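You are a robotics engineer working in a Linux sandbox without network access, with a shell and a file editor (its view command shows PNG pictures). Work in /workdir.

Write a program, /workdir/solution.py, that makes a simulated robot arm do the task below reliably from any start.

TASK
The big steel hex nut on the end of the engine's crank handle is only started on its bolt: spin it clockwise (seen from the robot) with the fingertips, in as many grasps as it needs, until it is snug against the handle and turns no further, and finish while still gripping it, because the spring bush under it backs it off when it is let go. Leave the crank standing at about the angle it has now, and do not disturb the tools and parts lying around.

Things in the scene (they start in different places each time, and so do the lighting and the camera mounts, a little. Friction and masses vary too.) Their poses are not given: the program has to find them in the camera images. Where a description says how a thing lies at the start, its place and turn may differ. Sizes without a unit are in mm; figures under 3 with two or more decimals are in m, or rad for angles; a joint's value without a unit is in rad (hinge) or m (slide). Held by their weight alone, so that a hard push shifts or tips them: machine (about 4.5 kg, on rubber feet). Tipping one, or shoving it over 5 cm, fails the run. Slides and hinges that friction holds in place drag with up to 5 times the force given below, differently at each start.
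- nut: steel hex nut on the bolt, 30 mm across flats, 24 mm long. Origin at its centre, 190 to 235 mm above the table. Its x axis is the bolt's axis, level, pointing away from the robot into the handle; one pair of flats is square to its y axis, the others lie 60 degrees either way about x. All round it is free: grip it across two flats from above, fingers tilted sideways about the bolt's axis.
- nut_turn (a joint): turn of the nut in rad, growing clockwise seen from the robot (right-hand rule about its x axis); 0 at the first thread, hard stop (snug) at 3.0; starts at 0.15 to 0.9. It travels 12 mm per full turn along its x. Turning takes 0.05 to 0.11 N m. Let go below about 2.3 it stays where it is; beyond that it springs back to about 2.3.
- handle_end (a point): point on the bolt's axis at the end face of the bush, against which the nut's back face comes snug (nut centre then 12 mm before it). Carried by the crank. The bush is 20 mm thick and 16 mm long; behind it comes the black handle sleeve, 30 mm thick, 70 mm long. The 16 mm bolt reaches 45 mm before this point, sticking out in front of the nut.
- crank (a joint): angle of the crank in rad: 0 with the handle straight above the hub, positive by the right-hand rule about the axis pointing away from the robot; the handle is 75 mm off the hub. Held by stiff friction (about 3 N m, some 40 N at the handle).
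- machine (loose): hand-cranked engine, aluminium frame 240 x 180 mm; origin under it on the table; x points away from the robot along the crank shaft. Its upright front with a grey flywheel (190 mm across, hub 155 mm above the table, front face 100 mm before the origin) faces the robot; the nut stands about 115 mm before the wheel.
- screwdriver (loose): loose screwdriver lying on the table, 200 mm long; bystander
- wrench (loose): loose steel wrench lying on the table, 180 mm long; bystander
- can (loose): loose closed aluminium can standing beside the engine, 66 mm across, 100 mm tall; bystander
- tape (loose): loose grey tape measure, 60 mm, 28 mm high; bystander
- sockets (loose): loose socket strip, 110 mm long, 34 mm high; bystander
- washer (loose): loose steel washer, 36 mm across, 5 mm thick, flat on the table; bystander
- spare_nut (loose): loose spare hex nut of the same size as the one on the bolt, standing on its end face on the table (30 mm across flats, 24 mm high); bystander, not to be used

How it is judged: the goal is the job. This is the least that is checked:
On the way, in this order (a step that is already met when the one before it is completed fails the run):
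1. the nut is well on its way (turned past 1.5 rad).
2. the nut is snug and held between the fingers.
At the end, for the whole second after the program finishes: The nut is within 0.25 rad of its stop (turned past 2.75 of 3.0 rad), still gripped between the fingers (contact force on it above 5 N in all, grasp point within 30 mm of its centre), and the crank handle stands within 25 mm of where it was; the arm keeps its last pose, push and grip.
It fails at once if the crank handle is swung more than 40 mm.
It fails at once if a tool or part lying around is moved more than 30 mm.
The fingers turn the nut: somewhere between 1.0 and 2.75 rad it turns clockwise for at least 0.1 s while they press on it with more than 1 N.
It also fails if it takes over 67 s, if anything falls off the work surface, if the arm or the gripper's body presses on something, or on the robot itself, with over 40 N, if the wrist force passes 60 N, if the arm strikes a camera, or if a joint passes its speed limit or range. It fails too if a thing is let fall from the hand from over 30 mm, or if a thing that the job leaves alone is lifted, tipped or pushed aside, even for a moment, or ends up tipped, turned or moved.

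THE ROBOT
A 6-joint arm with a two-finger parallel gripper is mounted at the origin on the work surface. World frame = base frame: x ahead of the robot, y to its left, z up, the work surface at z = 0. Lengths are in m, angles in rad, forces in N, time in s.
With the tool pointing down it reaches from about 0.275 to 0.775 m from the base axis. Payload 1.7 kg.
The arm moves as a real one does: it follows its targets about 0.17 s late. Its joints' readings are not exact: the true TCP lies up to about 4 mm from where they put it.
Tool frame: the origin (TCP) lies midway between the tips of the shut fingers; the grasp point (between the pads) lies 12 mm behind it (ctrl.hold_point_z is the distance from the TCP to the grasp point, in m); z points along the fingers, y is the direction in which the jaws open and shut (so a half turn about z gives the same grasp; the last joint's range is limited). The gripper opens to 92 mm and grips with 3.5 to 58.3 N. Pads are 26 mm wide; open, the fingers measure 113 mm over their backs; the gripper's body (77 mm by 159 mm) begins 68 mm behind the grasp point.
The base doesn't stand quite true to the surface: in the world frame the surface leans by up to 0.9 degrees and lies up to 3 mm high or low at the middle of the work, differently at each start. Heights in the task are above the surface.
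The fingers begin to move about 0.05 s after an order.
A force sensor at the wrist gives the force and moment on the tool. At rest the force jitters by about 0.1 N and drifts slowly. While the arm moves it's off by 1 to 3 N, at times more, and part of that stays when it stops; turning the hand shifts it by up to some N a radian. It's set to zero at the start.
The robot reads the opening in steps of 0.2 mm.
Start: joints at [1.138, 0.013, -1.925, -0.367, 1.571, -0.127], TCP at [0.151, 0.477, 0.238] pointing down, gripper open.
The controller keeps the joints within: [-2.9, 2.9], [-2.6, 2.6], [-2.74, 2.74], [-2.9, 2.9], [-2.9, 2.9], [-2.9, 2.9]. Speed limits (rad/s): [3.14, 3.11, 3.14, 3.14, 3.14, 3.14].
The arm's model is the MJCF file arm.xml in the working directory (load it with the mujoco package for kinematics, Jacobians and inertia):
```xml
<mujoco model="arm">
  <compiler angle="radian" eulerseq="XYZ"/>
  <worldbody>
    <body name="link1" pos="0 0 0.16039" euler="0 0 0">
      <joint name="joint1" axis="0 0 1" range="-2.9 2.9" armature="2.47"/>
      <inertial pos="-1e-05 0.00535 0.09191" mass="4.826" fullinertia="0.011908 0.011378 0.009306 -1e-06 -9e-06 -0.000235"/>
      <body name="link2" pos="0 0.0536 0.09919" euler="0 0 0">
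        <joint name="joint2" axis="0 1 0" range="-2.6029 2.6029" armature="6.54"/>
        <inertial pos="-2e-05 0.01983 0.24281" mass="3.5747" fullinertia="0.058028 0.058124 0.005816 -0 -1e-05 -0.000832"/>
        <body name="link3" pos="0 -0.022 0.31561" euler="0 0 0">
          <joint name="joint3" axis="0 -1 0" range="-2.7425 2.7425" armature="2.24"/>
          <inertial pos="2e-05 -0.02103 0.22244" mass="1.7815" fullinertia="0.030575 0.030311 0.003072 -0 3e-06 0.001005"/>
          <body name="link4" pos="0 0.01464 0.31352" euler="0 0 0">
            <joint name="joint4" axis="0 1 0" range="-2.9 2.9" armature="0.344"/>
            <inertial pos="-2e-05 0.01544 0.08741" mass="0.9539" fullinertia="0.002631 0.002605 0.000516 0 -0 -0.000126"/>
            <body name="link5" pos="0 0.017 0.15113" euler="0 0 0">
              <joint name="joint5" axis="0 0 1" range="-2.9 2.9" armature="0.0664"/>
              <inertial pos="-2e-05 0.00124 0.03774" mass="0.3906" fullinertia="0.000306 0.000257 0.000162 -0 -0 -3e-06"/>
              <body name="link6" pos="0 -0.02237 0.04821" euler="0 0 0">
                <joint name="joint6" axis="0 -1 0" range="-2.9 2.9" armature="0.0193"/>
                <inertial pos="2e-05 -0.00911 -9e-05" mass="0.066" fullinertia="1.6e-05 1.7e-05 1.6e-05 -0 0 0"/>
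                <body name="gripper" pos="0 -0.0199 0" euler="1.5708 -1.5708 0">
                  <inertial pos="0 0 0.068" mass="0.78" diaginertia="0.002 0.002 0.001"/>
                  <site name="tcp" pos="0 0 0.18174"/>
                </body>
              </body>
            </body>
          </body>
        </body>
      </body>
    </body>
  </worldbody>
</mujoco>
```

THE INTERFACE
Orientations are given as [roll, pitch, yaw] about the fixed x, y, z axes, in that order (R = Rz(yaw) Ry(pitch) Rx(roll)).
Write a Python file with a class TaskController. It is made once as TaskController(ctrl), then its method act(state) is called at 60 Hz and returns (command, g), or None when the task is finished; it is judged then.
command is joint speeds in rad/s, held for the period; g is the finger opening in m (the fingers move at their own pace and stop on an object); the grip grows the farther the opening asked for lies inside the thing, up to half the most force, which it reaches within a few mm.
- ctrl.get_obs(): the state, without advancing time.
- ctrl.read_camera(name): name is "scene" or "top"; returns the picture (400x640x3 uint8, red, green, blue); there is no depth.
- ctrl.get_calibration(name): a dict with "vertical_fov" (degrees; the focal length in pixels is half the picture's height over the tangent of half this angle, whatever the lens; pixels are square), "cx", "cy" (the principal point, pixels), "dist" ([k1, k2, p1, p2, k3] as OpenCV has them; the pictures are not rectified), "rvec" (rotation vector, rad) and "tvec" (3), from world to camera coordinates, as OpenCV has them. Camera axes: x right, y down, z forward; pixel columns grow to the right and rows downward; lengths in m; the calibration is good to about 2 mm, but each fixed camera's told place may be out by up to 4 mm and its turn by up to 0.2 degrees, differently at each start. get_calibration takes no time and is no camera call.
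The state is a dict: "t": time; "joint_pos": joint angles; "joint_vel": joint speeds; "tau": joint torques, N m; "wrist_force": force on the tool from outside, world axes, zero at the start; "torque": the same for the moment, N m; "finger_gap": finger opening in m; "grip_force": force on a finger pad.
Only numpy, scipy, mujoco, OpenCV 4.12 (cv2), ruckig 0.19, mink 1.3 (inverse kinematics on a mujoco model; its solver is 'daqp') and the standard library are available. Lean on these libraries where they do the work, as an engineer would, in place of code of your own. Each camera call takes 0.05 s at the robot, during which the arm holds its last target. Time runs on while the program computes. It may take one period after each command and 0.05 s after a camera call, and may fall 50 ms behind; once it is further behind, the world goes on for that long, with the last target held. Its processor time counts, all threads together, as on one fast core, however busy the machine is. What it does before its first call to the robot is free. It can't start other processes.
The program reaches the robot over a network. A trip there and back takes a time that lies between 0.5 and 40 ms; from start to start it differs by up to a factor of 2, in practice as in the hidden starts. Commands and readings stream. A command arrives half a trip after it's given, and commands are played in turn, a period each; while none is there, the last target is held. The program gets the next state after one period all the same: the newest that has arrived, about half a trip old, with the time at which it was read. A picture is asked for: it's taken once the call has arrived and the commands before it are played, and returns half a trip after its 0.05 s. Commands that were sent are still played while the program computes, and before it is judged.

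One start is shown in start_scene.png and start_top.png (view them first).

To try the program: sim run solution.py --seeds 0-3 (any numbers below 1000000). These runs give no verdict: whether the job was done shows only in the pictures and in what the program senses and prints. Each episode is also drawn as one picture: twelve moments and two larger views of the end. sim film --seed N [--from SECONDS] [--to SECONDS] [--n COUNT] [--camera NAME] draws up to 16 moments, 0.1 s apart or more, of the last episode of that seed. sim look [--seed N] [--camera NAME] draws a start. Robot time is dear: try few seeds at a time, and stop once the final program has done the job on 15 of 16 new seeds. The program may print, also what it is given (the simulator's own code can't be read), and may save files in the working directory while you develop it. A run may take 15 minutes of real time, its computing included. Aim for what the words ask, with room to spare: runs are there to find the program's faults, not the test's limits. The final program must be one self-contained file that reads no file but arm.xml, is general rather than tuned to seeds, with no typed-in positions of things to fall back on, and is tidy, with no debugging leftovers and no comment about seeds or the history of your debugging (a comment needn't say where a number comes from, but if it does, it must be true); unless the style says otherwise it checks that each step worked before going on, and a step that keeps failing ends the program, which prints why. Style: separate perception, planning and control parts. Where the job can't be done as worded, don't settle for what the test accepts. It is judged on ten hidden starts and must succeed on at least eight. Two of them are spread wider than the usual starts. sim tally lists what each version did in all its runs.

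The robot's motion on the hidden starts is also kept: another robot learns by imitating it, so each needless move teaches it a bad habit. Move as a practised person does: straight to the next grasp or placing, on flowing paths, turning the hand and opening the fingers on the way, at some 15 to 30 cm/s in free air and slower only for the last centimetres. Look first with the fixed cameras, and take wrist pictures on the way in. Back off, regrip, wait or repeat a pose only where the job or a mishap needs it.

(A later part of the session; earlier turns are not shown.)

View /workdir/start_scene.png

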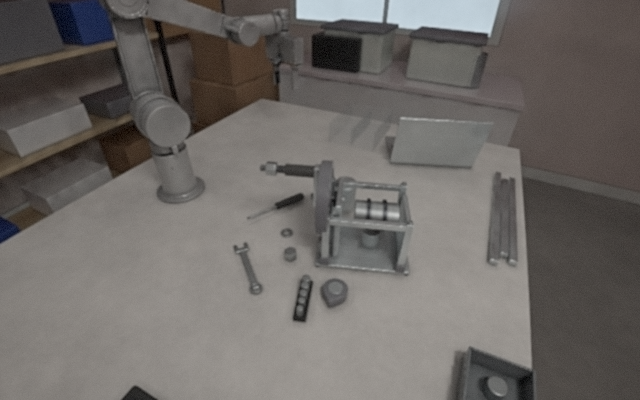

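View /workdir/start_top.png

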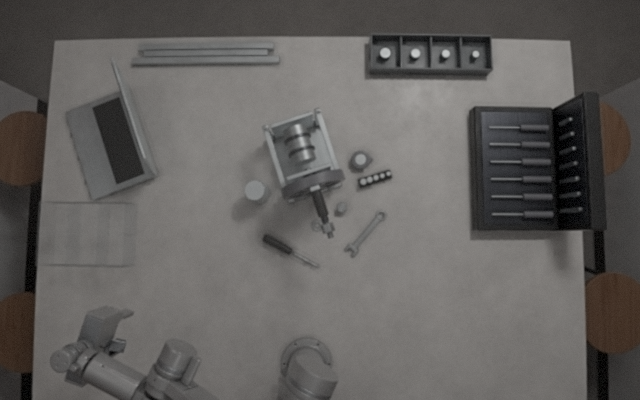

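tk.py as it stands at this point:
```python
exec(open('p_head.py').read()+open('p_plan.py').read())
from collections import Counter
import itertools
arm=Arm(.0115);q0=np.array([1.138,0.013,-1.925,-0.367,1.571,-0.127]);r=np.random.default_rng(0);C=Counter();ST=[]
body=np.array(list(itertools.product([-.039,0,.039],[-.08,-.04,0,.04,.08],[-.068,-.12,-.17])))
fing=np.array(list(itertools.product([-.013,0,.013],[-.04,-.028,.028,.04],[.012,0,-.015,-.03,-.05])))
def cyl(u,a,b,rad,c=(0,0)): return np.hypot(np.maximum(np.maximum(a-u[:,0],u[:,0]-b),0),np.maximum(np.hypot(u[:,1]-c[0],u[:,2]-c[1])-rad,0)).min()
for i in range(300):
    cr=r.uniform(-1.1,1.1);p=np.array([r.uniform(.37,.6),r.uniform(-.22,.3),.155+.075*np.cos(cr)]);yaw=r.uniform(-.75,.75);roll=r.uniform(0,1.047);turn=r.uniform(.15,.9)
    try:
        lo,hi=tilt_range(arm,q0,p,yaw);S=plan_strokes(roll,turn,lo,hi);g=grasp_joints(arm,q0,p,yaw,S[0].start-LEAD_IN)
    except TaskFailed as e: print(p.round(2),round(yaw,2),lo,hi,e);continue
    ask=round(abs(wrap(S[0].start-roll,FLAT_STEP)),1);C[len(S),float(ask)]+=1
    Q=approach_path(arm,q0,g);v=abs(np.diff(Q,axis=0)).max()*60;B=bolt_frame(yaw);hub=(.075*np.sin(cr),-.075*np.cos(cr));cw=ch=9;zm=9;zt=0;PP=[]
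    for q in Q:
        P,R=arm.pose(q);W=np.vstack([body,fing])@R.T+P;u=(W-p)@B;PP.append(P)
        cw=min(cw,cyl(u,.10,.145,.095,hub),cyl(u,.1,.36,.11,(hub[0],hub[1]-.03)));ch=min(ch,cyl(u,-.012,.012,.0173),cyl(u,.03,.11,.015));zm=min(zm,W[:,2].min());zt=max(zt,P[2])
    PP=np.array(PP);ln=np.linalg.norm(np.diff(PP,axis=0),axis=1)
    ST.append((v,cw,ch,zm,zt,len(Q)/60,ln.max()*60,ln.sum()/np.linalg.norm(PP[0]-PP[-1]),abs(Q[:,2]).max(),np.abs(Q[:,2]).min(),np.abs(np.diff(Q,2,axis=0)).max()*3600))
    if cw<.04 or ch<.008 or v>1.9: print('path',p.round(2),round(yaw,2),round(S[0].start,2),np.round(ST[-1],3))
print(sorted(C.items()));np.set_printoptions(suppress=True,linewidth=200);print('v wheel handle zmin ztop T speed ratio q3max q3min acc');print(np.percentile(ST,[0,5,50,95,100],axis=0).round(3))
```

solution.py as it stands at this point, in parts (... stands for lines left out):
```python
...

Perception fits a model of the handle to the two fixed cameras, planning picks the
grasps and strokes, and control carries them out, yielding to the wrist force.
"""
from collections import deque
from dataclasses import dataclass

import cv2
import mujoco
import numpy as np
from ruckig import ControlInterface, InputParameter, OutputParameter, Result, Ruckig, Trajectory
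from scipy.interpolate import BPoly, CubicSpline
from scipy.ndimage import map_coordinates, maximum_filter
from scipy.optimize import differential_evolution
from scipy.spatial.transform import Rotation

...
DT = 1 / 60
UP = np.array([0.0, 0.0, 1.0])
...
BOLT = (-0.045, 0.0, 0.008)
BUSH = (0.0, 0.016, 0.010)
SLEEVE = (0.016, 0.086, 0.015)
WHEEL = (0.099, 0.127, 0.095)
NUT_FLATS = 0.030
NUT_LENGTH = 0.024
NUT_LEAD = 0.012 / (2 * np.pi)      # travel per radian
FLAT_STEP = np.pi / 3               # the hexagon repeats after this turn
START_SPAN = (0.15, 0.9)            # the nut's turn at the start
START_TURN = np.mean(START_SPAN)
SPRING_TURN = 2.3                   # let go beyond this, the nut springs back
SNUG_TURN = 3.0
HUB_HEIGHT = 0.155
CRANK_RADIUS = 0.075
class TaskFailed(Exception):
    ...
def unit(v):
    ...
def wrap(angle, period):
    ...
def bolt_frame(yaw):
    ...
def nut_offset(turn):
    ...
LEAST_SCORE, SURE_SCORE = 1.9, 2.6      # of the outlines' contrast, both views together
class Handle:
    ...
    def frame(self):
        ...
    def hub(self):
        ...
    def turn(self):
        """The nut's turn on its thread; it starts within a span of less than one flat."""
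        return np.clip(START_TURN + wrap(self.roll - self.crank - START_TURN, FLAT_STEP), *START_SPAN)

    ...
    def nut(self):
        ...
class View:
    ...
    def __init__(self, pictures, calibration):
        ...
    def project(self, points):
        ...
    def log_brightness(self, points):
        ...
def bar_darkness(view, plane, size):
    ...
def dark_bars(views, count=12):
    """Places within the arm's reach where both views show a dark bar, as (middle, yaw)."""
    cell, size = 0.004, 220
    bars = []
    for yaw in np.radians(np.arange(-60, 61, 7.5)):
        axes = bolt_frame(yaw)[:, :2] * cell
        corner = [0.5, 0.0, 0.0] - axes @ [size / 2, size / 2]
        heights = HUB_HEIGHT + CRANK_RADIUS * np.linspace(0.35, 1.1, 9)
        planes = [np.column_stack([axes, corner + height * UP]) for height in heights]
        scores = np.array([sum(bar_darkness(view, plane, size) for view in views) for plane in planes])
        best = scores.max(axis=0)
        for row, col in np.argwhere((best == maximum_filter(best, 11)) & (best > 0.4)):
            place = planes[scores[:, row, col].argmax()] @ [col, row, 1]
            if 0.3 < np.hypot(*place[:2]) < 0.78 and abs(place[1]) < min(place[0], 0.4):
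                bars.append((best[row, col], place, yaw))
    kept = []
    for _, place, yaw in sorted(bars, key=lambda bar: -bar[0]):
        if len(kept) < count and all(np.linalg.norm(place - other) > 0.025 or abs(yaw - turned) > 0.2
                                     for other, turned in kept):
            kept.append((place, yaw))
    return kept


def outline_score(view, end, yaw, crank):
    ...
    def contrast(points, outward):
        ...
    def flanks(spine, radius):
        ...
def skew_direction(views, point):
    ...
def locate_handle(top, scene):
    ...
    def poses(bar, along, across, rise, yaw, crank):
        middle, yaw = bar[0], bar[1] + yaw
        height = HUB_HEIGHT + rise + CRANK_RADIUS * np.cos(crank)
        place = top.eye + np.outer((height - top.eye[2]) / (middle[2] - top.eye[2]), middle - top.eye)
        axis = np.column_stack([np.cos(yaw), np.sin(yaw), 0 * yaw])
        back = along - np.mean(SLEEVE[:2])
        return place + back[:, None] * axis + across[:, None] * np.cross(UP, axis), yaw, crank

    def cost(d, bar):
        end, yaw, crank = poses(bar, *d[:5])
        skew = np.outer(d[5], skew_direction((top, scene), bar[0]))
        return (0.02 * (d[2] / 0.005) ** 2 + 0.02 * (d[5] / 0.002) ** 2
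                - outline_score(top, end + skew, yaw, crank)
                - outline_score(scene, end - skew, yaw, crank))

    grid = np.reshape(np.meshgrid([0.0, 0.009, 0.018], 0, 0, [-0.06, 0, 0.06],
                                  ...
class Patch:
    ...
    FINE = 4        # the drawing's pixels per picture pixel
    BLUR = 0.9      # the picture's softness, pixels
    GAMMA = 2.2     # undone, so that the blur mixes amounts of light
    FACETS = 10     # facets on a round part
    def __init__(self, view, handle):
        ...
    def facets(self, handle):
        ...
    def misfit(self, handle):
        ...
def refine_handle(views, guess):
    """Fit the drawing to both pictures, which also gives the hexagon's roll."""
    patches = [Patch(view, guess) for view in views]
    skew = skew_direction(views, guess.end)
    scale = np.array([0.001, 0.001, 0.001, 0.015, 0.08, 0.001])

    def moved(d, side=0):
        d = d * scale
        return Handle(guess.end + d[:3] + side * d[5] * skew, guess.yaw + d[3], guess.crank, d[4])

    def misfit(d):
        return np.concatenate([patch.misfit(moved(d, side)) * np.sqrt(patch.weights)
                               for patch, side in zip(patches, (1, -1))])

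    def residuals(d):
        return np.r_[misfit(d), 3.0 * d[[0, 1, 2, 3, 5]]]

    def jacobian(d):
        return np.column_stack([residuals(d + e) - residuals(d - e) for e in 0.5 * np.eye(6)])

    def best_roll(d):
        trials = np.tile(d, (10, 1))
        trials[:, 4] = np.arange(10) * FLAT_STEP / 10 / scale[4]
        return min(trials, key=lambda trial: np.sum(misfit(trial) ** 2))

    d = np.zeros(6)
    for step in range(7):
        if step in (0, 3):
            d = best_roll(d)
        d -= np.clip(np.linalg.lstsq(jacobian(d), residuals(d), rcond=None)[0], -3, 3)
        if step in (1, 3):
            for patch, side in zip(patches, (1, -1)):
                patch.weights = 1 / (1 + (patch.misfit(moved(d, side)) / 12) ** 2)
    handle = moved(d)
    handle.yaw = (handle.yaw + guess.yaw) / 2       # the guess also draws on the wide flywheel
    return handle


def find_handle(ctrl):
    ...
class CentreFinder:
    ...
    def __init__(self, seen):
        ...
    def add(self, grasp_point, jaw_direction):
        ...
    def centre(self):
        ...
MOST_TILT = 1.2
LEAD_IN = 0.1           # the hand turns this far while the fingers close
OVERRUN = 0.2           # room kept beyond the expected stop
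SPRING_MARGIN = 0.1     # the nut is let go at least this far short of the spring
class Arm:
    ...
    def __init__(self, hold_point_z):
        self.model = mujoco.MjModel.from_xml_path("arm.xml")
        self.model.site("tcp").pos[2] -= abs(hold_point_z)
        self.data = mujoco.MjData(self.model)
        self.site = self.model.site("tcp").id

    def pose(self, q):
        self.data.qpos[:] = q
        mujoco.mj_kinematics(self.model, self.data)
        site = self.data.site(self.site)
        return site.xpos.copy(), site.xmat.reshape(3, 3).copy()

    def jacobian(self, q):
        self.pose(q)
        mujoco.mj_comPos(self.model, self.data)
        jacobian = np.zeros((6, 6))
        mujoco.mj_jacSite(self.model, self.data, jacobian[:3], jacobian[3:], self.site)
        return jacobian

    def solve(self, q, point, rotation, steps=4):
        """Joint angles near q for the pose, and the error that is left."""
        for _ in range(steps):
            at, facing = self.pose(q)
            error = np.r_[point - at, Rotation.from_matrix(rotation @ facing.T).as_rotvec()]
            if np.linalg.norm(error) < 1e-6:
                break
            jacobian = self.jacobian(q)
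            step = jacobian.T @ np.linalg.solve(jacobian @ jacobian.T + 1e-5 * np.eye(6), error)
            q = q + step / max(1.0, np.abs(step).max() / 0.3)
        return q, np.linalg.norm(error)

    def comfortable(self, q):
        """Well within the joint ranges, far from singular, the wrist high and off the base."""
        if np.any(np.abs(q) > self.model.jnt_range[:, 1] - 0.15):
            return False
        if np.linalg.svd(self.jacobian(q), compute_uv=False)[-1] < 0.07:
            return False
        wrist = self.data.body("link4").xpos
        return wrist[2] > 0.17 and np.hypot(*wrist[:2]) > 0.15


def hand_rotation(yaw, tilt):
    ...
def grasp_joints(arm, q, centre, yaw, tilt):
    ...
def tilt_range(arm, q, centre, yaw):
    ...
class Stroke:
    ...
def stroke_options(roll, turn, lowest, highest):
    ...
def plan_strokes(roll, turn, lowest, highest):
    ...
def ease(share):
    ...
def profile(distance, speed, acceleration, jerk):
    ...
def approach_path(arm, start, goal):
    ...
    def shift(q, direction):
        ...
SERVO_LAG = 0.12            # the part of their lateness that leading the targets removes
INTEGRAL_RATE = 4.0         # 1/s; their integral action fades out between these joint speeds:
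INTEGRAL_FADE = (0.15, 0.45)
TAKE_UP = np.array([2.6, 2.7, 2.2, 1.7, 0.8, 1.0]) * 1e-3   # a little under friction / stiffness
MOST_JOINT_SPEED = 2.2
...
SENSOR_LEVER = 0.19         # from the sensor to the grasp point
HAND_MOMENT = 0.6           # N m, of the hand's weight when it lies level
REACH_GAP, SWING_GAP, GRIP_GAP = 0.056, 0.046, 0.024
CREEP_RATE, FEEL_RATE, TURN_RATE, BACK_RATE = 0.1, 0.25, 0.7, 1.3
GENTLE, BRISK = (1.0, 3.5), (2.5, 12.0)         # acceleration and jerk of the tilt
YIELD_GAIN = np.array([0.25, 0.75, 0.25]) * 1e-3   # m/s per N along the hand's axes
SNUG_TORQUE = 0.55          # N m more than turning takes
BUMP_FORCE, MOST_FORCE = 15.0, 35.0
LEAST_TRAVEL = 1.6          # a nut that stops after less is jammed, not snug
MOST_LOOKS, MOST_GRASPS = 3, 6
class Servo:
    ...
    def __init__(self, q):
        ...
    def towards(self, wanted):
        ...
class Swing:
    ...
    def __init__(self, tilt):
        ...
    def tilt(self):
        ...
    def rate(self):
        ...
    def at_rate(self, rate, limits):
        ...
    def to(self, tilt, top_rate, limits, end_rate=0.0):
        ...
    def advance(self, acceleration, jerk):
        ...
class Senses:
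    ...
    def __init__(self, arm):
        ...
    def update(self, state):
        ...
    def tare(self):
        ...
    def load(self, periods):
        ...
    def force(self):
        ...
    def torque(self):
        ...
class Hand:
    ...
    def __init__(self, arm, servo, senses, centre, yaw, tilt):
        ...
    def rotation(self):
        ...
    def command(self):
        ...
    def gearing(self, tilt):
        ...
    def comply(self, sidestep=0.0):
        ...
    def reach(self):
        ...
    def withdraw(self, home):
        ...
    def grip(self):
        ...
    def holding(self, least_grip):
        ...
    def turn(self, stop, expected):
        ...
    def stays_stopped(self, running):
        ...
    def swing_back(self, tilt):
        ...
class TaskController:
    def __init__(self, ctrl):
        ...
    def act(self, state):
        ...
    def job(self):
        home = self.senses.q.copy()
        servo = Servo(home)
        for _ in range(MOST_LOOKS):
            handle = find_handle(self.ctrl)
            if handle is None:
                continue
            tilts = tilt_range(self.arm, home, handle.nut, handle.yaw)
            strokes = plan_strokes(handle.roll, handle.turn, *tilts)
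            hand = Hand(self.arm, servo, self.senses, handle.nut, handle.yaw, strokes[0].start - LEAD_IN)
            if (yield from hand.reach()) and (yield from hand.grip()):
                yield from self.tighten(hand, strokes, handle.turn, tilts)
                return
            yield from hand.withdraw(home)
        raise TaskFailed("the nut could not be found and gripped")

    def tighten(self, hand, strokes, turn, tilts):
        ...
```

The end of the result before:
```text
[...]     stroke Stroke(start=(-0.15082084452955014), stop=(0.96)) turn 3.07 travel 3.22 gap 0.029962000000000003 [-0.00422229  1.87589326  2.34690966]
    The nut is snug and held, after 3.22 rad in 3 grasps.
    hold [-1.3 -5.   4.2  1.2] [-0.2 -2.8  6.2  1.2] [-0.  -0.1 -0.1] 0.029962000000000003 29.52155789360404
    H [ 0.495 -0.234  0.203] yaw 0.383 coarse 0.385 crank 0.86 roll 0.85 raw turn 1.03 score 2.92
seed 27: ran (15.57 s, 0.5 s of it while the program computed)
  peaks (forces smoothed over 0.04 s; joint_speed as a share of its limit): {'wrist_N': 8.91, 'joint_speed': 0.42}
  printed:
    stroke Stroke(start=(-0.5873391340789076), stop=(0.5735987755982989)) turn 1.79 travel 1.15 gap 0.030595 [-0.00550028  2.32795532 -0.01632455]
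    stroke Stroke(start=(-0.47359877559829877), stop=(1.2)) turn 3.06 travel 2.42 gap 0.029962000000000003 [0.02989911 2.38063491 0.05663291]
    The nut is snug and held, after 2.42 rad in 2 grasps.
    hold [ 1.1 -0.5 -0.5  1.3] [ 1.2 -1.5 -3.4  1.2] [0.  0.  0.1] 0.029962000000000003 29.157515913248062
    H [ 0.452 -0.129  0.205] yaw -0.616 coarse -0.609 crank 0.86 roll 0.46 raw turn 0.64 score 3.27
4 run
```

```bash
cd /workdir; python - <<'E'
s=open('solution.py').read()
def rep(a,b):
    global s
    assert s.count(a)==1,a
    s=s.replace(a,b)
rep("import cv2\nimport mujoco","import cv2\nimport mink\nimport mujoco")
rep('''        self.data = mujoco.MjData(self.model)
        self.site = self.model.site("tcp").id
''','''        self.site = self.model.site("tcp").id
        self.configuration = mink.Configuration(self.model)
        self.data = self.configuration.data
        self.task = mink.FrameTask("tcp", "site", position_cost=1.0, orientation_cost=1.0)
        joints = [self.model.joint(i).name for i in range(self.model.njnt)]
        self.limits = [mink.ConfigurationLimit(self.model),
                       mink.VelocityLimit(self.model, dict.fromkeys(joints, 0.3))]
''')
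rep('''        self.data.qpos[:] = q
        mujoco.mj_kinematics(self.model, self.data)
''','''        self.configuration.update(q)
''')
rep('''        self.pose(q)
        mujoco.mj_comPos(self.model, self.data)
''','''        self.configuration.update(q)
''')
a=s.index("        for _ in range(steps):");b=s.index("    def comfortable")
s=s[:a]+'''        self.configuration.update(q)
        self.task.set_target(
            mink.SE3.from_rotation_and_translation(mink.SO3.from_matrix(rotation), point))
        for _ in range(steps):
            step = mink.solve_ik(self.configuration, [self.task], 1.0, "daqp", damping=1e-5,
                                 limits=self.limits)
            self.configuration.integrate_inplace(step, 1.0)
            error = np.linalg.norm(self.task.compute_error(self.configuration))
            if error < 1e-6:
                break
        return self.configuration.q, error

'''+s[b:]
rep('''        return np.clip(START_TURN + wrap(self.roll - self.crank - START_TURN, FLAT_STEP), *START_SPAN)''','''        turn = START_TURN + wrap(self.roll - self.crank - START_TURN, FLAT_STEP)
        return np.clip(turn, *START_SPAN)''')
rep('''        scores = np.array([sum(bar_darkness(view, plane, size) for view in views) for plane in planes])''','''        scores = np.array([sum(bar_darkness(view, plane, size) for view in views)
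                           for plane in planes])''')
rep('''        if len(kept) < count and all(np.linalg.norm(place - other) > 0.025 or abs(yaw - turned) > 0.2
                                     for other, turned in kept):
            kept.append((place, yaw))
''','''        if all(np.linalg.norm(place - at) > 0.025 or abs(yaw - to) > 0.2 for at, to in kept):
            kept.append((place, yaw))
        if len(kept) == count:
            break
''')
rep('''        place = top.eye + np.outer((height - top.eye[2]) / (middle[2] - top.eye[2]), middle - top.eye)''','''        sight = middle - top.eye
        place = top.eye + np.outer((height - top.eye[2]) / sight[2], sight)''')
rep('''    def cost(d, bar):
''','''    def cost(d, bar):
        """The rows of d: shift along and across the bar, hub's rise, yaw, crank and skew."""
''')
rep('''    scale = np.array([0.001, 0.001, 0.001, 0.015, 0.08, 0.001])''','''    scale = np.array([0.001, 0.001, 0.001, 0.015, 0.08, 0.001])     # x, y, z, yaw, roll, skew''')
rep('''            hand = Hand(self.arm, servo, self.senses, handle.nut, handle.yaw, strokes[0].start - LEAD_IN)''','''            hand = Hand(self.arm, servo, self.senses, handle.nut, handle.yaw,
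                        strokes[0].start - LEAD_IN)''')
open('solution.py','w').write(s)
E
awk 'length>100{print FILENAME": "FNR}' solution.py; sed "s/open('p_head.py').read()+open('p_plan.py').read()/open('solution.py').read()/" tk.py > tk2.py; time python tk2.py; sed -n '/^# -* control/,$p' solution.py
```

```text
path [ 0.59 -0.21  0.2 ] 0.55 -0.82 [0.651 0.032 0.01  0.16  0.266 4.067 0.292 1.158 2.124 1.897 2.383]
path [ 0.49 -0.04  0.21] 0.74 -0.72 [1.032 0.026 0.01  0.168 0.258 3.233 0.289 1.116 2.55  1.925 3.446]
path [ 0.37 -0.05  0.2 ] 0.74 0.63 [0.767 0.03  0.01  0.172 0.294 3.333 0.286 1.265 1.933 1.664 5.993]
path [ 0.53 -0.11  0.2 ] 0.7 -0.69 [0.832 0.026 0.01  0.165 0.262 3.567 0.291 1.132 2.399 1.925 2.895]
path [ 0.47 -0.04  0.21] 0.59 -0.96 [1.087 0.027 0.01  0.168 0.25  3.25  0.288 1.125 2.566 1.925 3.546]
[((2, 0.0), 235), ((2, 0.1), 7), ((2, 0.2), 2), ((2, 0.3), 1), ((3, 0.0), 47), ((3, 0.1), 2), ((3, 0.2), 3), ((3, 0.3), 1), ((3, 0.4), 2)]
v wheel handle zmin ztop T speed ratio q3max q3min acc
[[ 0.491  0.026  0.01   0.147  0.25   2.083  0.28   1.023  1.925  0.003  1.396]
 [ 0.54   0.061  0.01   0.159  0.258  2.283  0.286  1.05   1.925  0.827  1.571]
 [ 0.753  0.067  0.01   0.186  0.3    2.917  0.292  1.118  1.925  1.738  2.529]
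 [ 1.194  0.078  0.011  0.206  0.325  3.784  0.295  1.184  2.416  1.925  5.607]
 [ 1.674  0.078  0.011  0.217  0.334  4.067  0.295  1.265  2.592  1.925 11.493]]
# ------------------------------------------------------------------- control

# The servos, as measured on the arm.
SERVO_LAG = 0.12            # the part of their lateness that leading the targets removes
INTEGRAL_RATE = 4.0         # 1/s; their integral action fades out between these joint speeds:
INTEGRAL_FADE = (0.15, 0.45)
TAKE_UP = np.array([2.6, 2.7, 2.2, 1.7, 0.8, 1.0]) * 1e-3   # a little under friction / stiffness
MOST_JOINT_SPEED = 2.2

# The wrist sensor, as measured on the arm.
SENSOR_LEVER = 0.19         # from the sensor to the grasp point
HAND_MOMENT = 0.6           # N m, of the hand's weight when it lies level

REACH_GAP, SWING_GAP, GRIP_GAP = 0.056, 0.046, 0.024
CREEP_RATE, FEEL_RATE, TURN_RATE, BACK_RATE = 0.1, 0.25, 0.7, 1.3
GENTLE, BRISK = (1.0, 3.5), (2.5, 12.0)         # acceleration and jerk of the tilt
YIELD_GAIN = np.array([0.25, 0.75, 0.25]) * 1e-3   # m/s per N along the hand's axes
SNUG_TORQUE = 0.55          # N m more than turning takes
BUMP_FORCE, MOST_FORCE = 15.0, 35.0
LEAST_TRAVEL = 1.6          # a nut that stops after less is jammed, not snug
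MOST_LOOKS, MOST_GRASPS = 3, 6


class Servo:
    """Turns a stream of wanted joint angles into joint speeds.

    It leads the servos' lag and takes up the joints' friction whenever one reverses;
    otherwise the hand strays by millimetres, enough to rock the engine.
    """

    def __init__(self, q):
        self.wanted = np.array(q, float)
        self.led = self.wanted.copy()
        self.target = self.wanted.copy()
        self.heading = np.zeros(6)
        self.take_up = np.zeros(6)

    def towards(self, wanted):
        rates = (wanted - self.wanted) / DT
        led = wanted + SERVO_LAG * rates
        heading = np.clip(self.heading + np.clip((led - self.led) / 3e-4, -0.5, 0.5), -1, 1)
        absorbed = INTEGRAL_RATE * DT * np.interp(np.abs(rates).max(), INTEGRAL_FADE, [1, 0])
        self.take_up += TAKE_UP * (heading - self.heading) - absorbed * self.take_up
        speeds = (led + self.take_up - self.target) / DT
        speeds /= max(1.0, np.abs(speeds).max() / MOST_JOINT_SPEED)
        self.wanted, self.led, self.heading = wanted, led, heading
        self.target += speeds * DT
        return speeds


class Swing:
    """The hand's tilt about the bolt, steered by rate or to a place, with limited jerk."""

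    def __init__(self, tilt):
        self.ruckig, self.now, self.next = Ruckig(1, DT), InputParameter(1), OutputParameter(1)
        self.now.current_position = [tilt]

    @property
    def tilt(self):
        return self.now.current_position[0]

    @property
    def rate(self):
        return self.now.current_velocity[0]

    def at_rate(self, rate, limits):
        self.now.control_interface = ControlInterface.Velocity
        self.now.target_velocity = [rate]
        return self.advance(*limits)

    def to(self, tilt, top_rate, limits, end_rate=0.0):
        self.now.control_interface = ControlInterface.Position
        self.now.target_position, self.now.target_velocity = [tilt], [end_rate]
        self.now.max_velocity = [top_rate]
        return self.advance(*limits)

    def advance(self, acceleration, jerk):
        """Go on by one period; true while the goal is not reached."""
        self.now.max_acceleration, self.now.max_jerk = [acceleration], [jerk]
        result = self.ruckig.update(self.now, self.next)
        self.next.pass_to_input(self.now)
        return result == Result.Working


class Senses:
    """What the latest states tell about the hand and the load on it."""

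    def __init__(self, arm):
        self.arm = arm
        self.loads = deque(maxlen=10)
        self.zero = np.zeros(4)

    def update(self, state):
        self.q = np.asarray(state["joint_pos"])
        self.gap, self.grip = state["finger_gap"], state["grip_force"]
        self.point, self.rotation = self.arm.pose(self.q)
        force = np.asarray(state["wrist_force"])
        bolt, jaws = self.rotation[:, 0], self.rotation[:, 1]
        resisting = HAND_MOMENT * jaws[2] - bolt @ state["torque"] - SENSOR_LEVER * jaws @ force
        self.loads.append(np.r_[force, resisting])

    def tare(self):
        self.zero = np.mean(self.loads, axis=0)

    def load(self, periods):
        return np.mean(list(self.loads)[-periods:], axis=0) - self.zero

    @property
    def force(self):
        """Force on the fingers, along the hand's axes."""
        return self.load(2)[:3] @ self.rotation

    @property
    def torque(self):
        """Torque with which the nut resists a clockwise turn."""
        return self.load(4)[3]


class Hand:
    """The hand's moves at the nut. Each is a generator of commands, one per period."""

    def __init__(self, arm, servo, senses, centre, yaw, tilt):
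        self.arm, self.servo, self.senses, self.yaw = arm, servo, senses, yaw
        self.axis = bolt_frame(yaw)[:, 0]
        self.point, self.swing, self.gap = centre, Swing(tilt), REACH_GAP
        self.finder = CentreFinder(centre)

    @property
    def rotation(self):
        return hand_rotation(self.yaw, self.swing.tilt)

    def command(self):
        wanted, _ = self.arm.solve(self.servo.wanted, self.point, self.rotation)
        return self.servo.towards(wanted), self.gap

    def gearing(self, tilt):
        """The most that a joint moves per radian of tilt, between here and the given tilt."""
        q, most = self.servo.wanted, 0.0
        for step in np.linspace(self.swing.tilt, tilt, 8):
            q, _ = self.arm.solve(q, self.point, hand_rotation(self.yaw, step))
            rates = np.linalg.solve(self.arm.jacobian(q), np.r_[0, 0, 0, self.axis])
            most = max(most, np.abs(rates).max())
        return most

    def comply(self, sidestep=0.0):
        """One period of following the nut along its thread, yielding to the force."""
        force = self.senses.force
        if np.linalg.norm(force) > MOST_FORCE:
            raise TaskFailed("the force on the fingers grew too great")
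        velocity = YIELD_GAIN * (force - np.clip(force, -0.6, 0.6)) + [0, sidestep, 0]
        self.point = self.point + DT * (self.rotation @ velocity
                                        + self.axis * NUT_LEAD * self.swing.rate)
        return self.command()

    def reach(self):
        """Bring the open fingers round the nut; false if they meet something on the way."""
        self.senses.tare()
        goal = grasp_joints(self.arm, self.servo.wanted, self.point, self.yaw, self.swing.tilt)
        for q in approach_path(self.arm, self.servo.wanted, goal):
            if np.linalg.norm(self.senses.force) > BUMP_FORCE:
                return False
            yield self.servo.towards(q), self.gap
        return True

    def withdraw(self, home):
        """Go back out of the cameras' way."""
        self.gap = REACH_GAP
        for q in [*approach_path(self.arm, home, self.servo.wanted)[::-1], *[home] * 12]:
            yield self.servo.towards(q), self.gap

    def grip(self):
        """Close on the nut while starting to turn; true if something of its size is held.

        The hand steps towards whichever finger touches first, so that this finger rests.
        """
        senses = self.senses
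        senses.tare()
        while self.gap > GRIP_GAP and senses.grip - abs(senses.force[1]) / 2 < 8.0:
            push = senses.force[1]
            closing = (np.interp(self.gap, [0.031, 0.036], [0.008, 0.022])
                       * np.interp(abs(push), [3.0, 8.0], [1.0, 0.2]))
            self.gap -= closing * DT
            self.swing.at_rate(CREEP_RATE, BRISK)
            yield self.comply(closing / 2 * np.clip(push / 3.0, -1, 1) * (abs(push) > 1.0))
        self.gap = GRIP_GAP
        return self.holding(8.0)

    def holding(self, least_grip):
        return self.senses.grip >= least_grip and 0.0275 < self.senses.gap < 0.037

    def turn(self, stop, expected):
        """Turn the nut up to the tilt `stop`, slowly from shortly before the tilt at which
        it is expected to come snug; true if it turns no further and is held there."""
        senses, swing = self.senses, self.swing
        tilts, torques, narrowest = [], [], senses.gap
        rate = np.clip(0.85 / self.gearing(min(stop, expected)), FEEL_RATE, TURN_RATE)
        while stop - swing.tilt > 0.015:
            if expected - 0.35 < swing.tilt < stop - 0.07:
                swing.at_rate(FEEL_RATE, GENTLE)
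            else:
                swing.to(stop, rate, GENTLE)
            yield self.comply()
            if not self.holding(3.0):
                raise TaskFailed("the nut slipped out of the fingers")
            self.finder.add(senses.point, senses.rotation[:, 1])

            # The sensor drifts as the hand turns, so compare with the torque a little earlier.
            tilts.append(swing.tilt)
            torques.append(senses.torque)
            earlier = torques[slice(*np.searchsorted(tilts, swing.tilt - np.array([0.55, 0.15])))]
            running = np.median(earlier) if earlier else 0.0
            narrowest = min(narrowest, senses.gap)
            pried = senses.gap - narrowest > 0.0012
            if senses.torque - running > SNUG_TORQUE or pried:
                if (yield from self.stays_stopped(running)):
                    return True
                narrowest = senses.gap
        return False

    def stays_stopped(self, running):
        """Halt and let the forces settle; true if the nut goes on resisting."""
        for _ in range(35):
            self.swing.at_rate(0.0, BRISK)
            yield self.comply()
        return self.holding(10.0) and self.senses.load(10)[3] - running > 0.6 * SNUG_TORQUE

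    def swing_back(self, tilt):
        """Let go and swing the open fingers back round the nut's centre to the given tilt."""
        start, start_tilt = self.point, self.swing.tilt
        shift = self.finder.centre() - start
        shift -= self.axis * (shift @ self.axis)
        rate = min(BACK_RATE, 1.5 / self.gearing(tilt))
        moving = True
        while moving:
            moving = self.swing.to(tilt, rate, BRISK, CREEP_RATE)
            self.point = start + shift * ease((start_tilt - self.swing.tilt) / 0.5)
            self.gap = SWING_GAP - 0.005 * ease(1 - (self.swing.tilt - tilt) / 0.3)
            yield self.command()


class TaskController:
    def __init__(self, ctrl):
        self.ctrl = ctrl
        self.arm = Arm(ctrl.hold_point_z)
        self.senses = Senses(self.arm)
        self.script = self.job()

    def act(self, state):
        self.senses.update(state)
        try:
            return next(self.script, None)
        except TaskFailed as failure:
            print(f"Stopped: {failure}.")
            return None

    def job(self):
        home = self.senses.q.copy()
        servo = Servo(home)
        for _ in range(MOST_LOOKS):
            handle = find_handle(self.ctrl)
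            if handle is None:
                continue
            tilts = tilt_range(self.arm, home, handle.nut, handle.yaw)
            strokes = plan_strokes(handle.roll, handle.turn, *tilts)
            hand = Hand(self.arm, servo, self.senses, handle.nut, handle.yaw,
                        strokes[0].start - LEAD_IN)
            if (yield from hand.reach()) and (yield from hand.grip()):
                yield from self.tighten(hand, strokes, handle.turn, tilts)
                return
            yield from hand.withdraw(home)
        raise TaskFailed("the nut could not be found and gripped")

    def tighten(self, hand, strokes, turn, tilts):
        """Carry out the strokes, the first of which is already gripped, until the nut is snug."""
        travel = 0.0
        for grasp in range(MOST_GRASPS):
            stroke = strokes.pop(0)
            if grasp:
                yield from hand.swing_back(stroke.start - LEAD_IN)
                if not (yield from hand.grip()):
                    raise TaskFailed("the fingers missed the nut when gripping it again")
            snug = yield from hand.turn(stroke.stop, stroke.start + SNUG_TURN - turn)
            turn += hand.swing.tilt - stroke.start
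            travel += hand.swing.tilt - stroke.start
            if snug and travel < LEAST_TRAVEL:
                raise TaskFailed("the nut jams long before its stop")
            if snug:
                print(f"The nut is snug and held, after {travel:.2f} rad in {grasp + 1} grasps.")
                return
            if not strokes:
                # No stop where it was due: the nut is a flat further back than was thought.
                held = min(turn - FLAT_STEP, SNUG_TURN)
                turn = min(held, SPRING_TURN)
                strokes = plan_strokes(hand.swing.tilt - (held - turn), turn, *tilts)
        raise TaskFailed("the nut keeps turning without coming snug")

real	0m14.279s
user	0m14.709s
sys	0m0.078s
```

```bash
cd /workdir; sim run solution.py --seeds 1000-1007 | grep -v 'printed'
```

```text
seed 1000: ran (14.53 s, 0.42 s of it while the program computed)
  peaks (forces smoothed over 0.04 s; joint_speed as a share of its limit): {'wrist_N': 9.79, 'joint_speed': 0.42}
    The nut is snug and held, after 2.88 rad in 2 grasps.
seed 1001: ran (19.84 s, 0.97 s of it while the program computed)
  peaks (forces smoothed over 0.04 s; joint_speed as a share of its limit): {'wrist_N': 13.44, 'joint_speed': 0.41}
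    The nut is snug and held, after 2.76 rad in 2 grasps.
seed 1002: ran (14.38 s, 0.54 s of it while the program computed)
  peaks (forces smoothed over 0.04 s; joint_speed as a share of its limit): {'wrist_N': 10.88, 'joint_speed': 0.42}
    The nut is snug and held, after 2.62 rad in 2 grasps.
seed 1003: ran (19.58 s, 0.51 s of it while the program computed)
  peaks (forces smoothed over 0.04 s; joint_speed as a share of its limit): {'wrist_N': 9.36, 'joint_speed': 0.44}
    The nut is snug and held, after 2.42 rad in 3 grasps.
seed 1004: ran (14.82 s, 0.62 s of it while the program computed)
  peaks (forces smoothed over 0.04 s; joint_speed as a share of its limit): {'wrist_N': 11.58, 'joint_speed': 0.4}
    The nut is snug and held, after 2.27 rad in 2 grasps.
seed 1005: ran (13.32 s, 0.62 s of it while the program computed)
  peaks (forces smoothed over 0.04 s; joint_speed as a share of its limit): {'wrist_N': 9.84, 'joint_speed': 0.42}
    The nut is snug and held, after 2.18 rad in 2 grasps.
seed 1006: ran (15.11 s, 0.53 s of it while the program computed)
  peaks (forces smoothed over 0.04 s; joint_speed as a share of its limit): {'wrist_N': 9.54, 'joint_speed': 0.42}
    The nut is snug and held, after 2.64 rad in 2 grasps.
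seed 1007: ran (14.0 s, 0.65 s of it while the program computed)
  peaks (forces smoothed over 0.04 s; joint_speed as a share of its limit): {'wrist_N': 9.46, 'joint_speed': 0.43}
    The nut is snug and held, after 2.25 rad in 2 grasps.
seed 1000 drawn, picture: /workdir/pics/film_96_1000.png
seed 1001 drawn, picture: /workdir/pics/film_96_1001.png
seed 1002 drawn, picture: /workdir/pics/film_96_1002.png
seed 1003 drawn, picture: /workdir/pics/film_96_1003.png
seed 1004 drawn, picture: /workdir/pics/film_96_1004.png
seed 1005 drawn, picture: /workdir/pics/film_96_1005.png
seed 1006 drawn, picture: /workdir/pics/film_96_1006.png
seed 1007 drawn, picture: /workdir/pics/film_96_1007.png
8 run
```

```bash
cd /workdir; sim run solution.py --seeds 1008-1015 | grep -v 'printed\|drawn'; python - <<'E'
import cv2,glob,numpy as np
T=[]
for s in range(1000,1016):
    im=cv2.imread(sorted(glob.glob(f'pics/film_*_{s}.png'))[-1])
    a=cv2.resize(im[0:225,0:300][55:205,75:255],(300,250),interpolation=cv2.INTER_CUBIC);b=cv2.resize(im[675:,600:][110:410,150:510],(300,250),interpolation=cv2.INTER_AREA)
    x=np.hstack([a,b]);cv2.putText(x,str(s),(5,240),0,.6,(0,255,255),2);T.append(x)
T+=[T[0]*0]*2
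cv2.imwrite('pics/end.png',np.vstack([np.hstack(T[i:i+3]) for i in range(0,18,3)]))
E
```

View /workdir/pics/end.png

View /workdir/pics/film_96_1001.png

```text
seed 1008: ran (15.27 s, 0.62 s of it while the program computed)
  peaks (forces smoothed over 0.04 s; joint_speed as a share of its limit): {'wrist_N': 10.99, 'joint_speed': 0.43}
    The nut is snug and held, after 2.28 rad in 2 grasps.
seed 1009: ran (14.87 s, 0.65 s of it while the program computed)
  peaks (forces smoothed over 0.04 s; joint_speed as a share of its limit): {'wrist_N': 10.02, 'joint_speed': 0.42}
    The nut is snug and held, after 2.42 rad in 2 grasps.
seed 1010: ran (14.07 s, 0.59 s of it while the program computed)
  peaks (forces smoothed over 0.04 s; joint_speed as a share of its limit): {'wrist_N': 10.11, 'joint_speed': 0.42}
    The nut is snug and held, after 2.37 rad in 2 grasps.
seed 1011: ran (17.26 s, 0.66 s of it while the program computed)
  peaks (forces smoothed over 0.04 s; joint_speed as a share of its limit): {'wrist_N': 9.77, 'joint_speed': 0.37}
    The nut is snug and held, after 2.64 rad in 2 grasps.
seed 1012: ran (14.27 s, 0.62 s of it while the program computed)
  peaks (forces smoothed over 0.04 s; joint_speed as a share of its limit): {'wrist_N': 9.6, 'joint_speed': 0.42}
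    The nut is snug and held, after 2.43 rad in 2 grasps.
seed 1013: ran (19.13 s, 0.49 s of it while the program computed)
  peaks (forces smoothed over 0.04 s; joint_speed as a share of its limit): {'wrist_N': 11.64, 'joint_speed': 0.44}
    The nut is snug and held, after 2.76 rad in 3 grasps.
seed 1014: ran (16.48 s, 0.48 s of it while the program computed)
  peaks (forces smoothed over 0.04 s; joint_speed as a share of its limit): {'wrist_N': 11.04, 'joint_speed': 0.43}
    The nut is snug and held, after 2.84 rad in 2 grasps.
seed 1015: ran (16.83 s, 0.67 s of it while the program computed)
  peaks (forces smoothed over 0.04 s; joint_speed as a share of its limit): {'wrist_N': 9.13, 'joint_speed': 0.33}
    The nut is snug and held, after 2.81 rad in 2 grasps.
8 run
```

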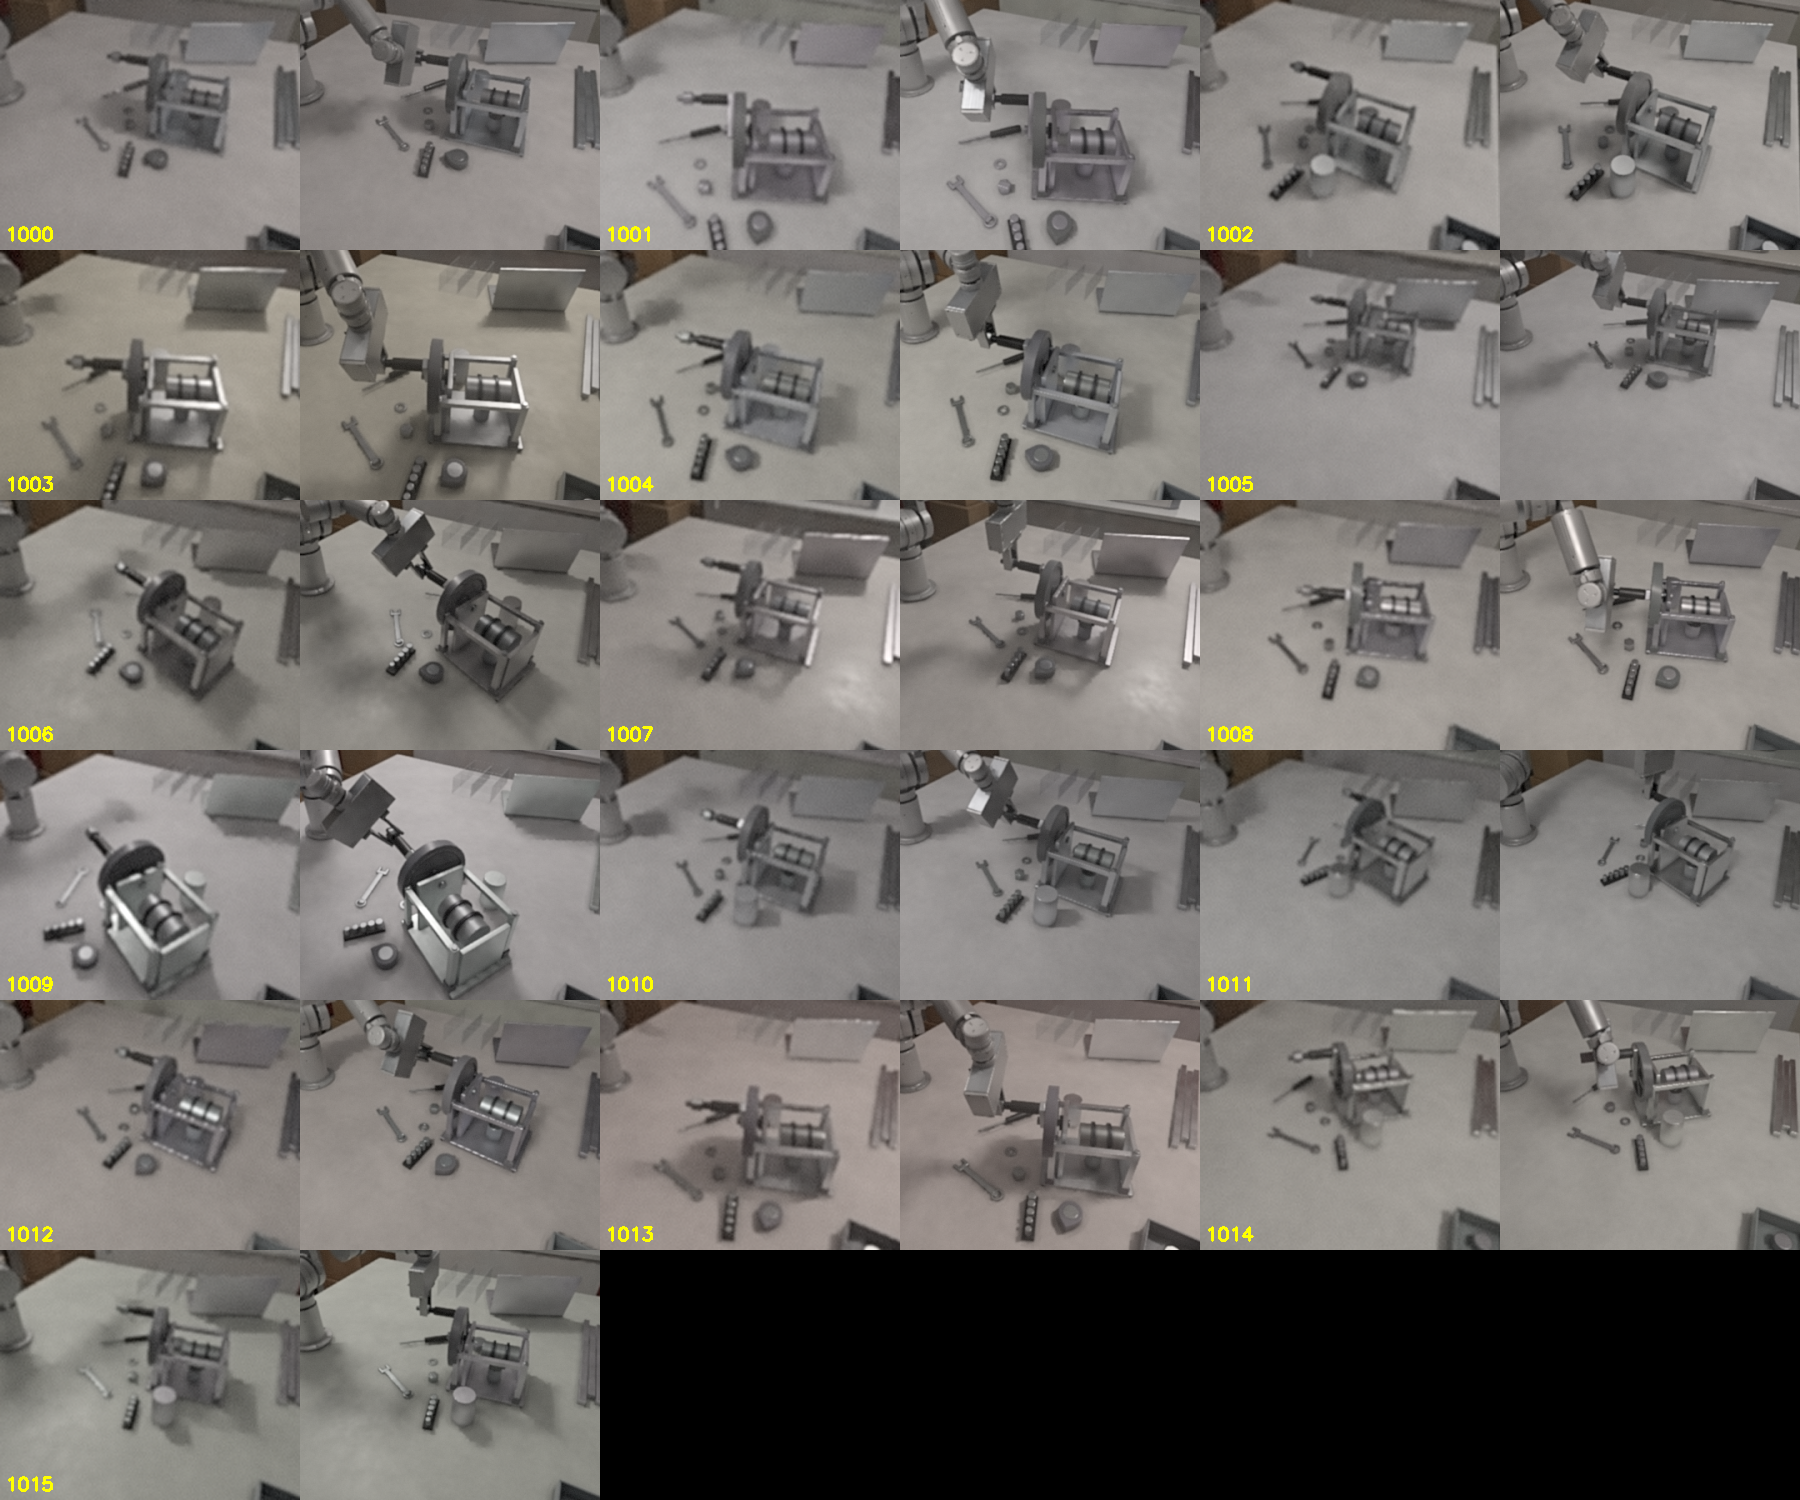

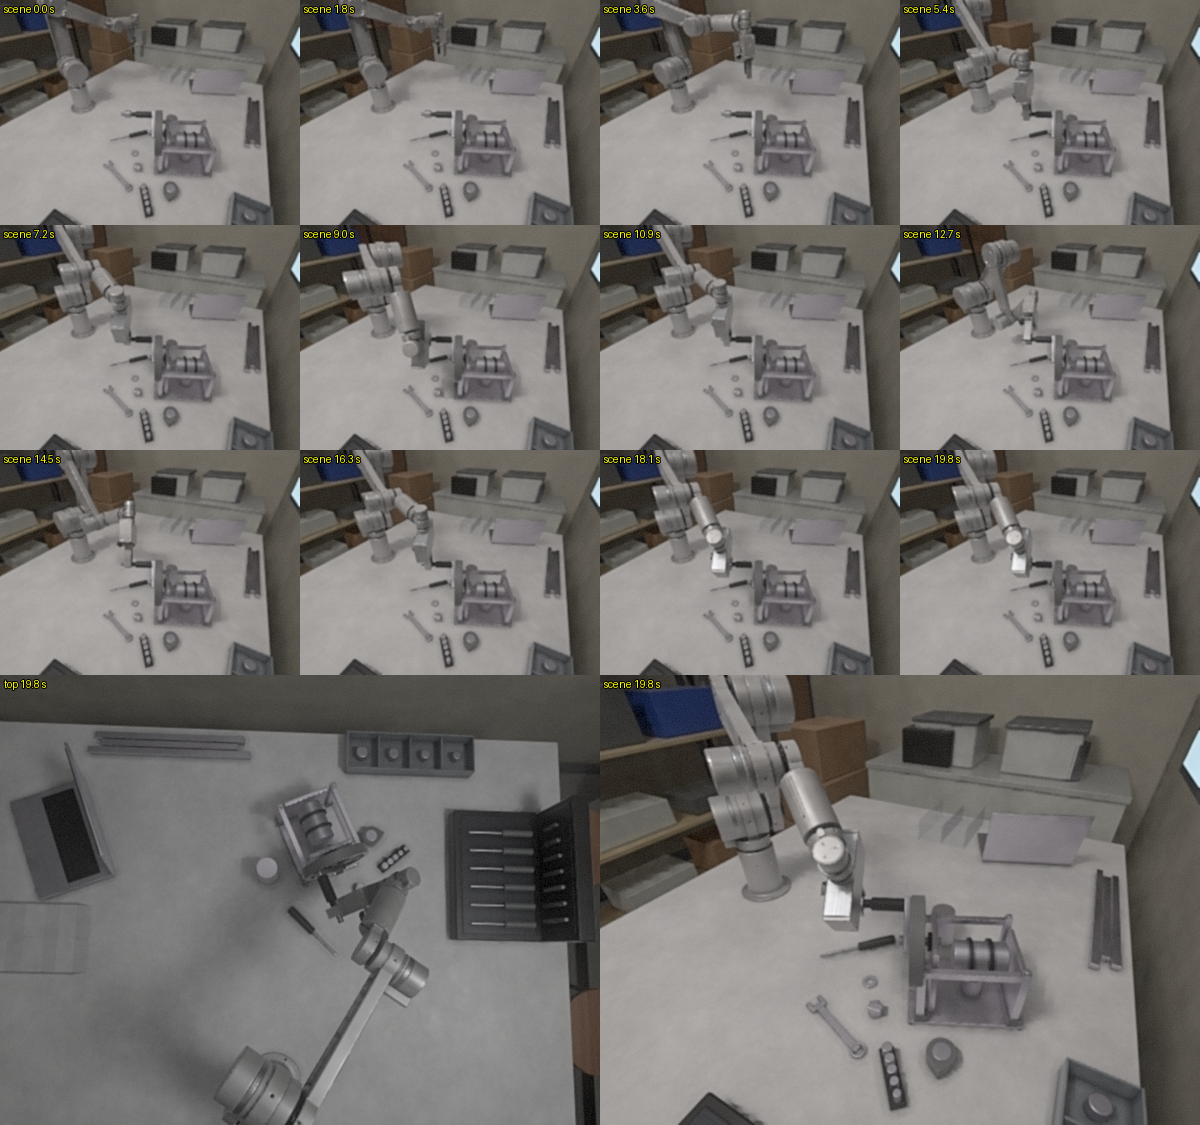

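```bash
cd /workdir; mkdir dev; mv data logs *.log *.sh $(ls *.py | grep -v '^solution.py$') dev/; rm -rf __pycache__; grep -n -i 'dbg\|pickle\|seed' solution.py; ls; sim tally | tail -25
```

```text
233:                                     polish=False, vectorized=True, updating="deferred", seed=0)
arm.xml
dev
pics
solution.py
start_scene.png
start_top.png
versions 1-3: 61 runs
version 4, x.py: 1 runs, on seeds 1; peak wrist force 1 N, highest fall 0 mm, largest shift of a thing to be left alone 0 mm
version 5, x.py: 2 runs, on seeds 0-1; peak wrist force 24 N, highest fall 0 mm, largest shift of a thing to be left alone 3 mm
version 6, x.py: 2 runs, on seeds 0-1; peak wrist force 17 N, highest fall 0 mm, largest shift of a thing to be left alone 1 mm
version 7, x.py: 2 runs, on seeds 0-1; peak wrist force 11 N, highest fall 0 mm, largest shift of a thing to be left alone 0 mm
version 8, x.py: 8 runs, on seeds 2-9; peak wrist force 16 N, highest fall 0 mm, largest shift of a thing to be left alone 0 mm
version 9, x.py: 4 runs, on seeds 4,9,14,19; peak wrist force 12 N, highest fall 0 mm, largest shift of a thing to be left alone 0 mm
version 10, x.py: 1 runs, on seeds 8; peak wrist force 12 N, highest fall 0 mm, largest shift of a thing to be left alone 0 mm
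version 11, x.py: 1 runs, on seeds 7; peak wrist force 12 N, highest fall 0 mm, largest shift of a thing to be left alone 0 mm
version 12, x.py: 1 runs, on seeds 3; peak wrist force 12 N, highest fall 0 mm, largest shift of a thing to be left alone 0 mm
version 13, x.py: 1 runs, on seeds 1; peak wrist force 10 N, highest fall 0 mm, largest shift of a thing to be left alone 0 mm
version 14, x.py: 4 runs, on seeds 21,27,41,46; peak wrist force 12 N, highest fall 0 mm, largest shift of a thing to be left alone 0 mm
version 15, solution.py as it stands: 16 runs, on seeds 1000-1015; peak wrist force 13 N, highest fall 0 mm, largest shift of a thing to be left alone 0 mm
```

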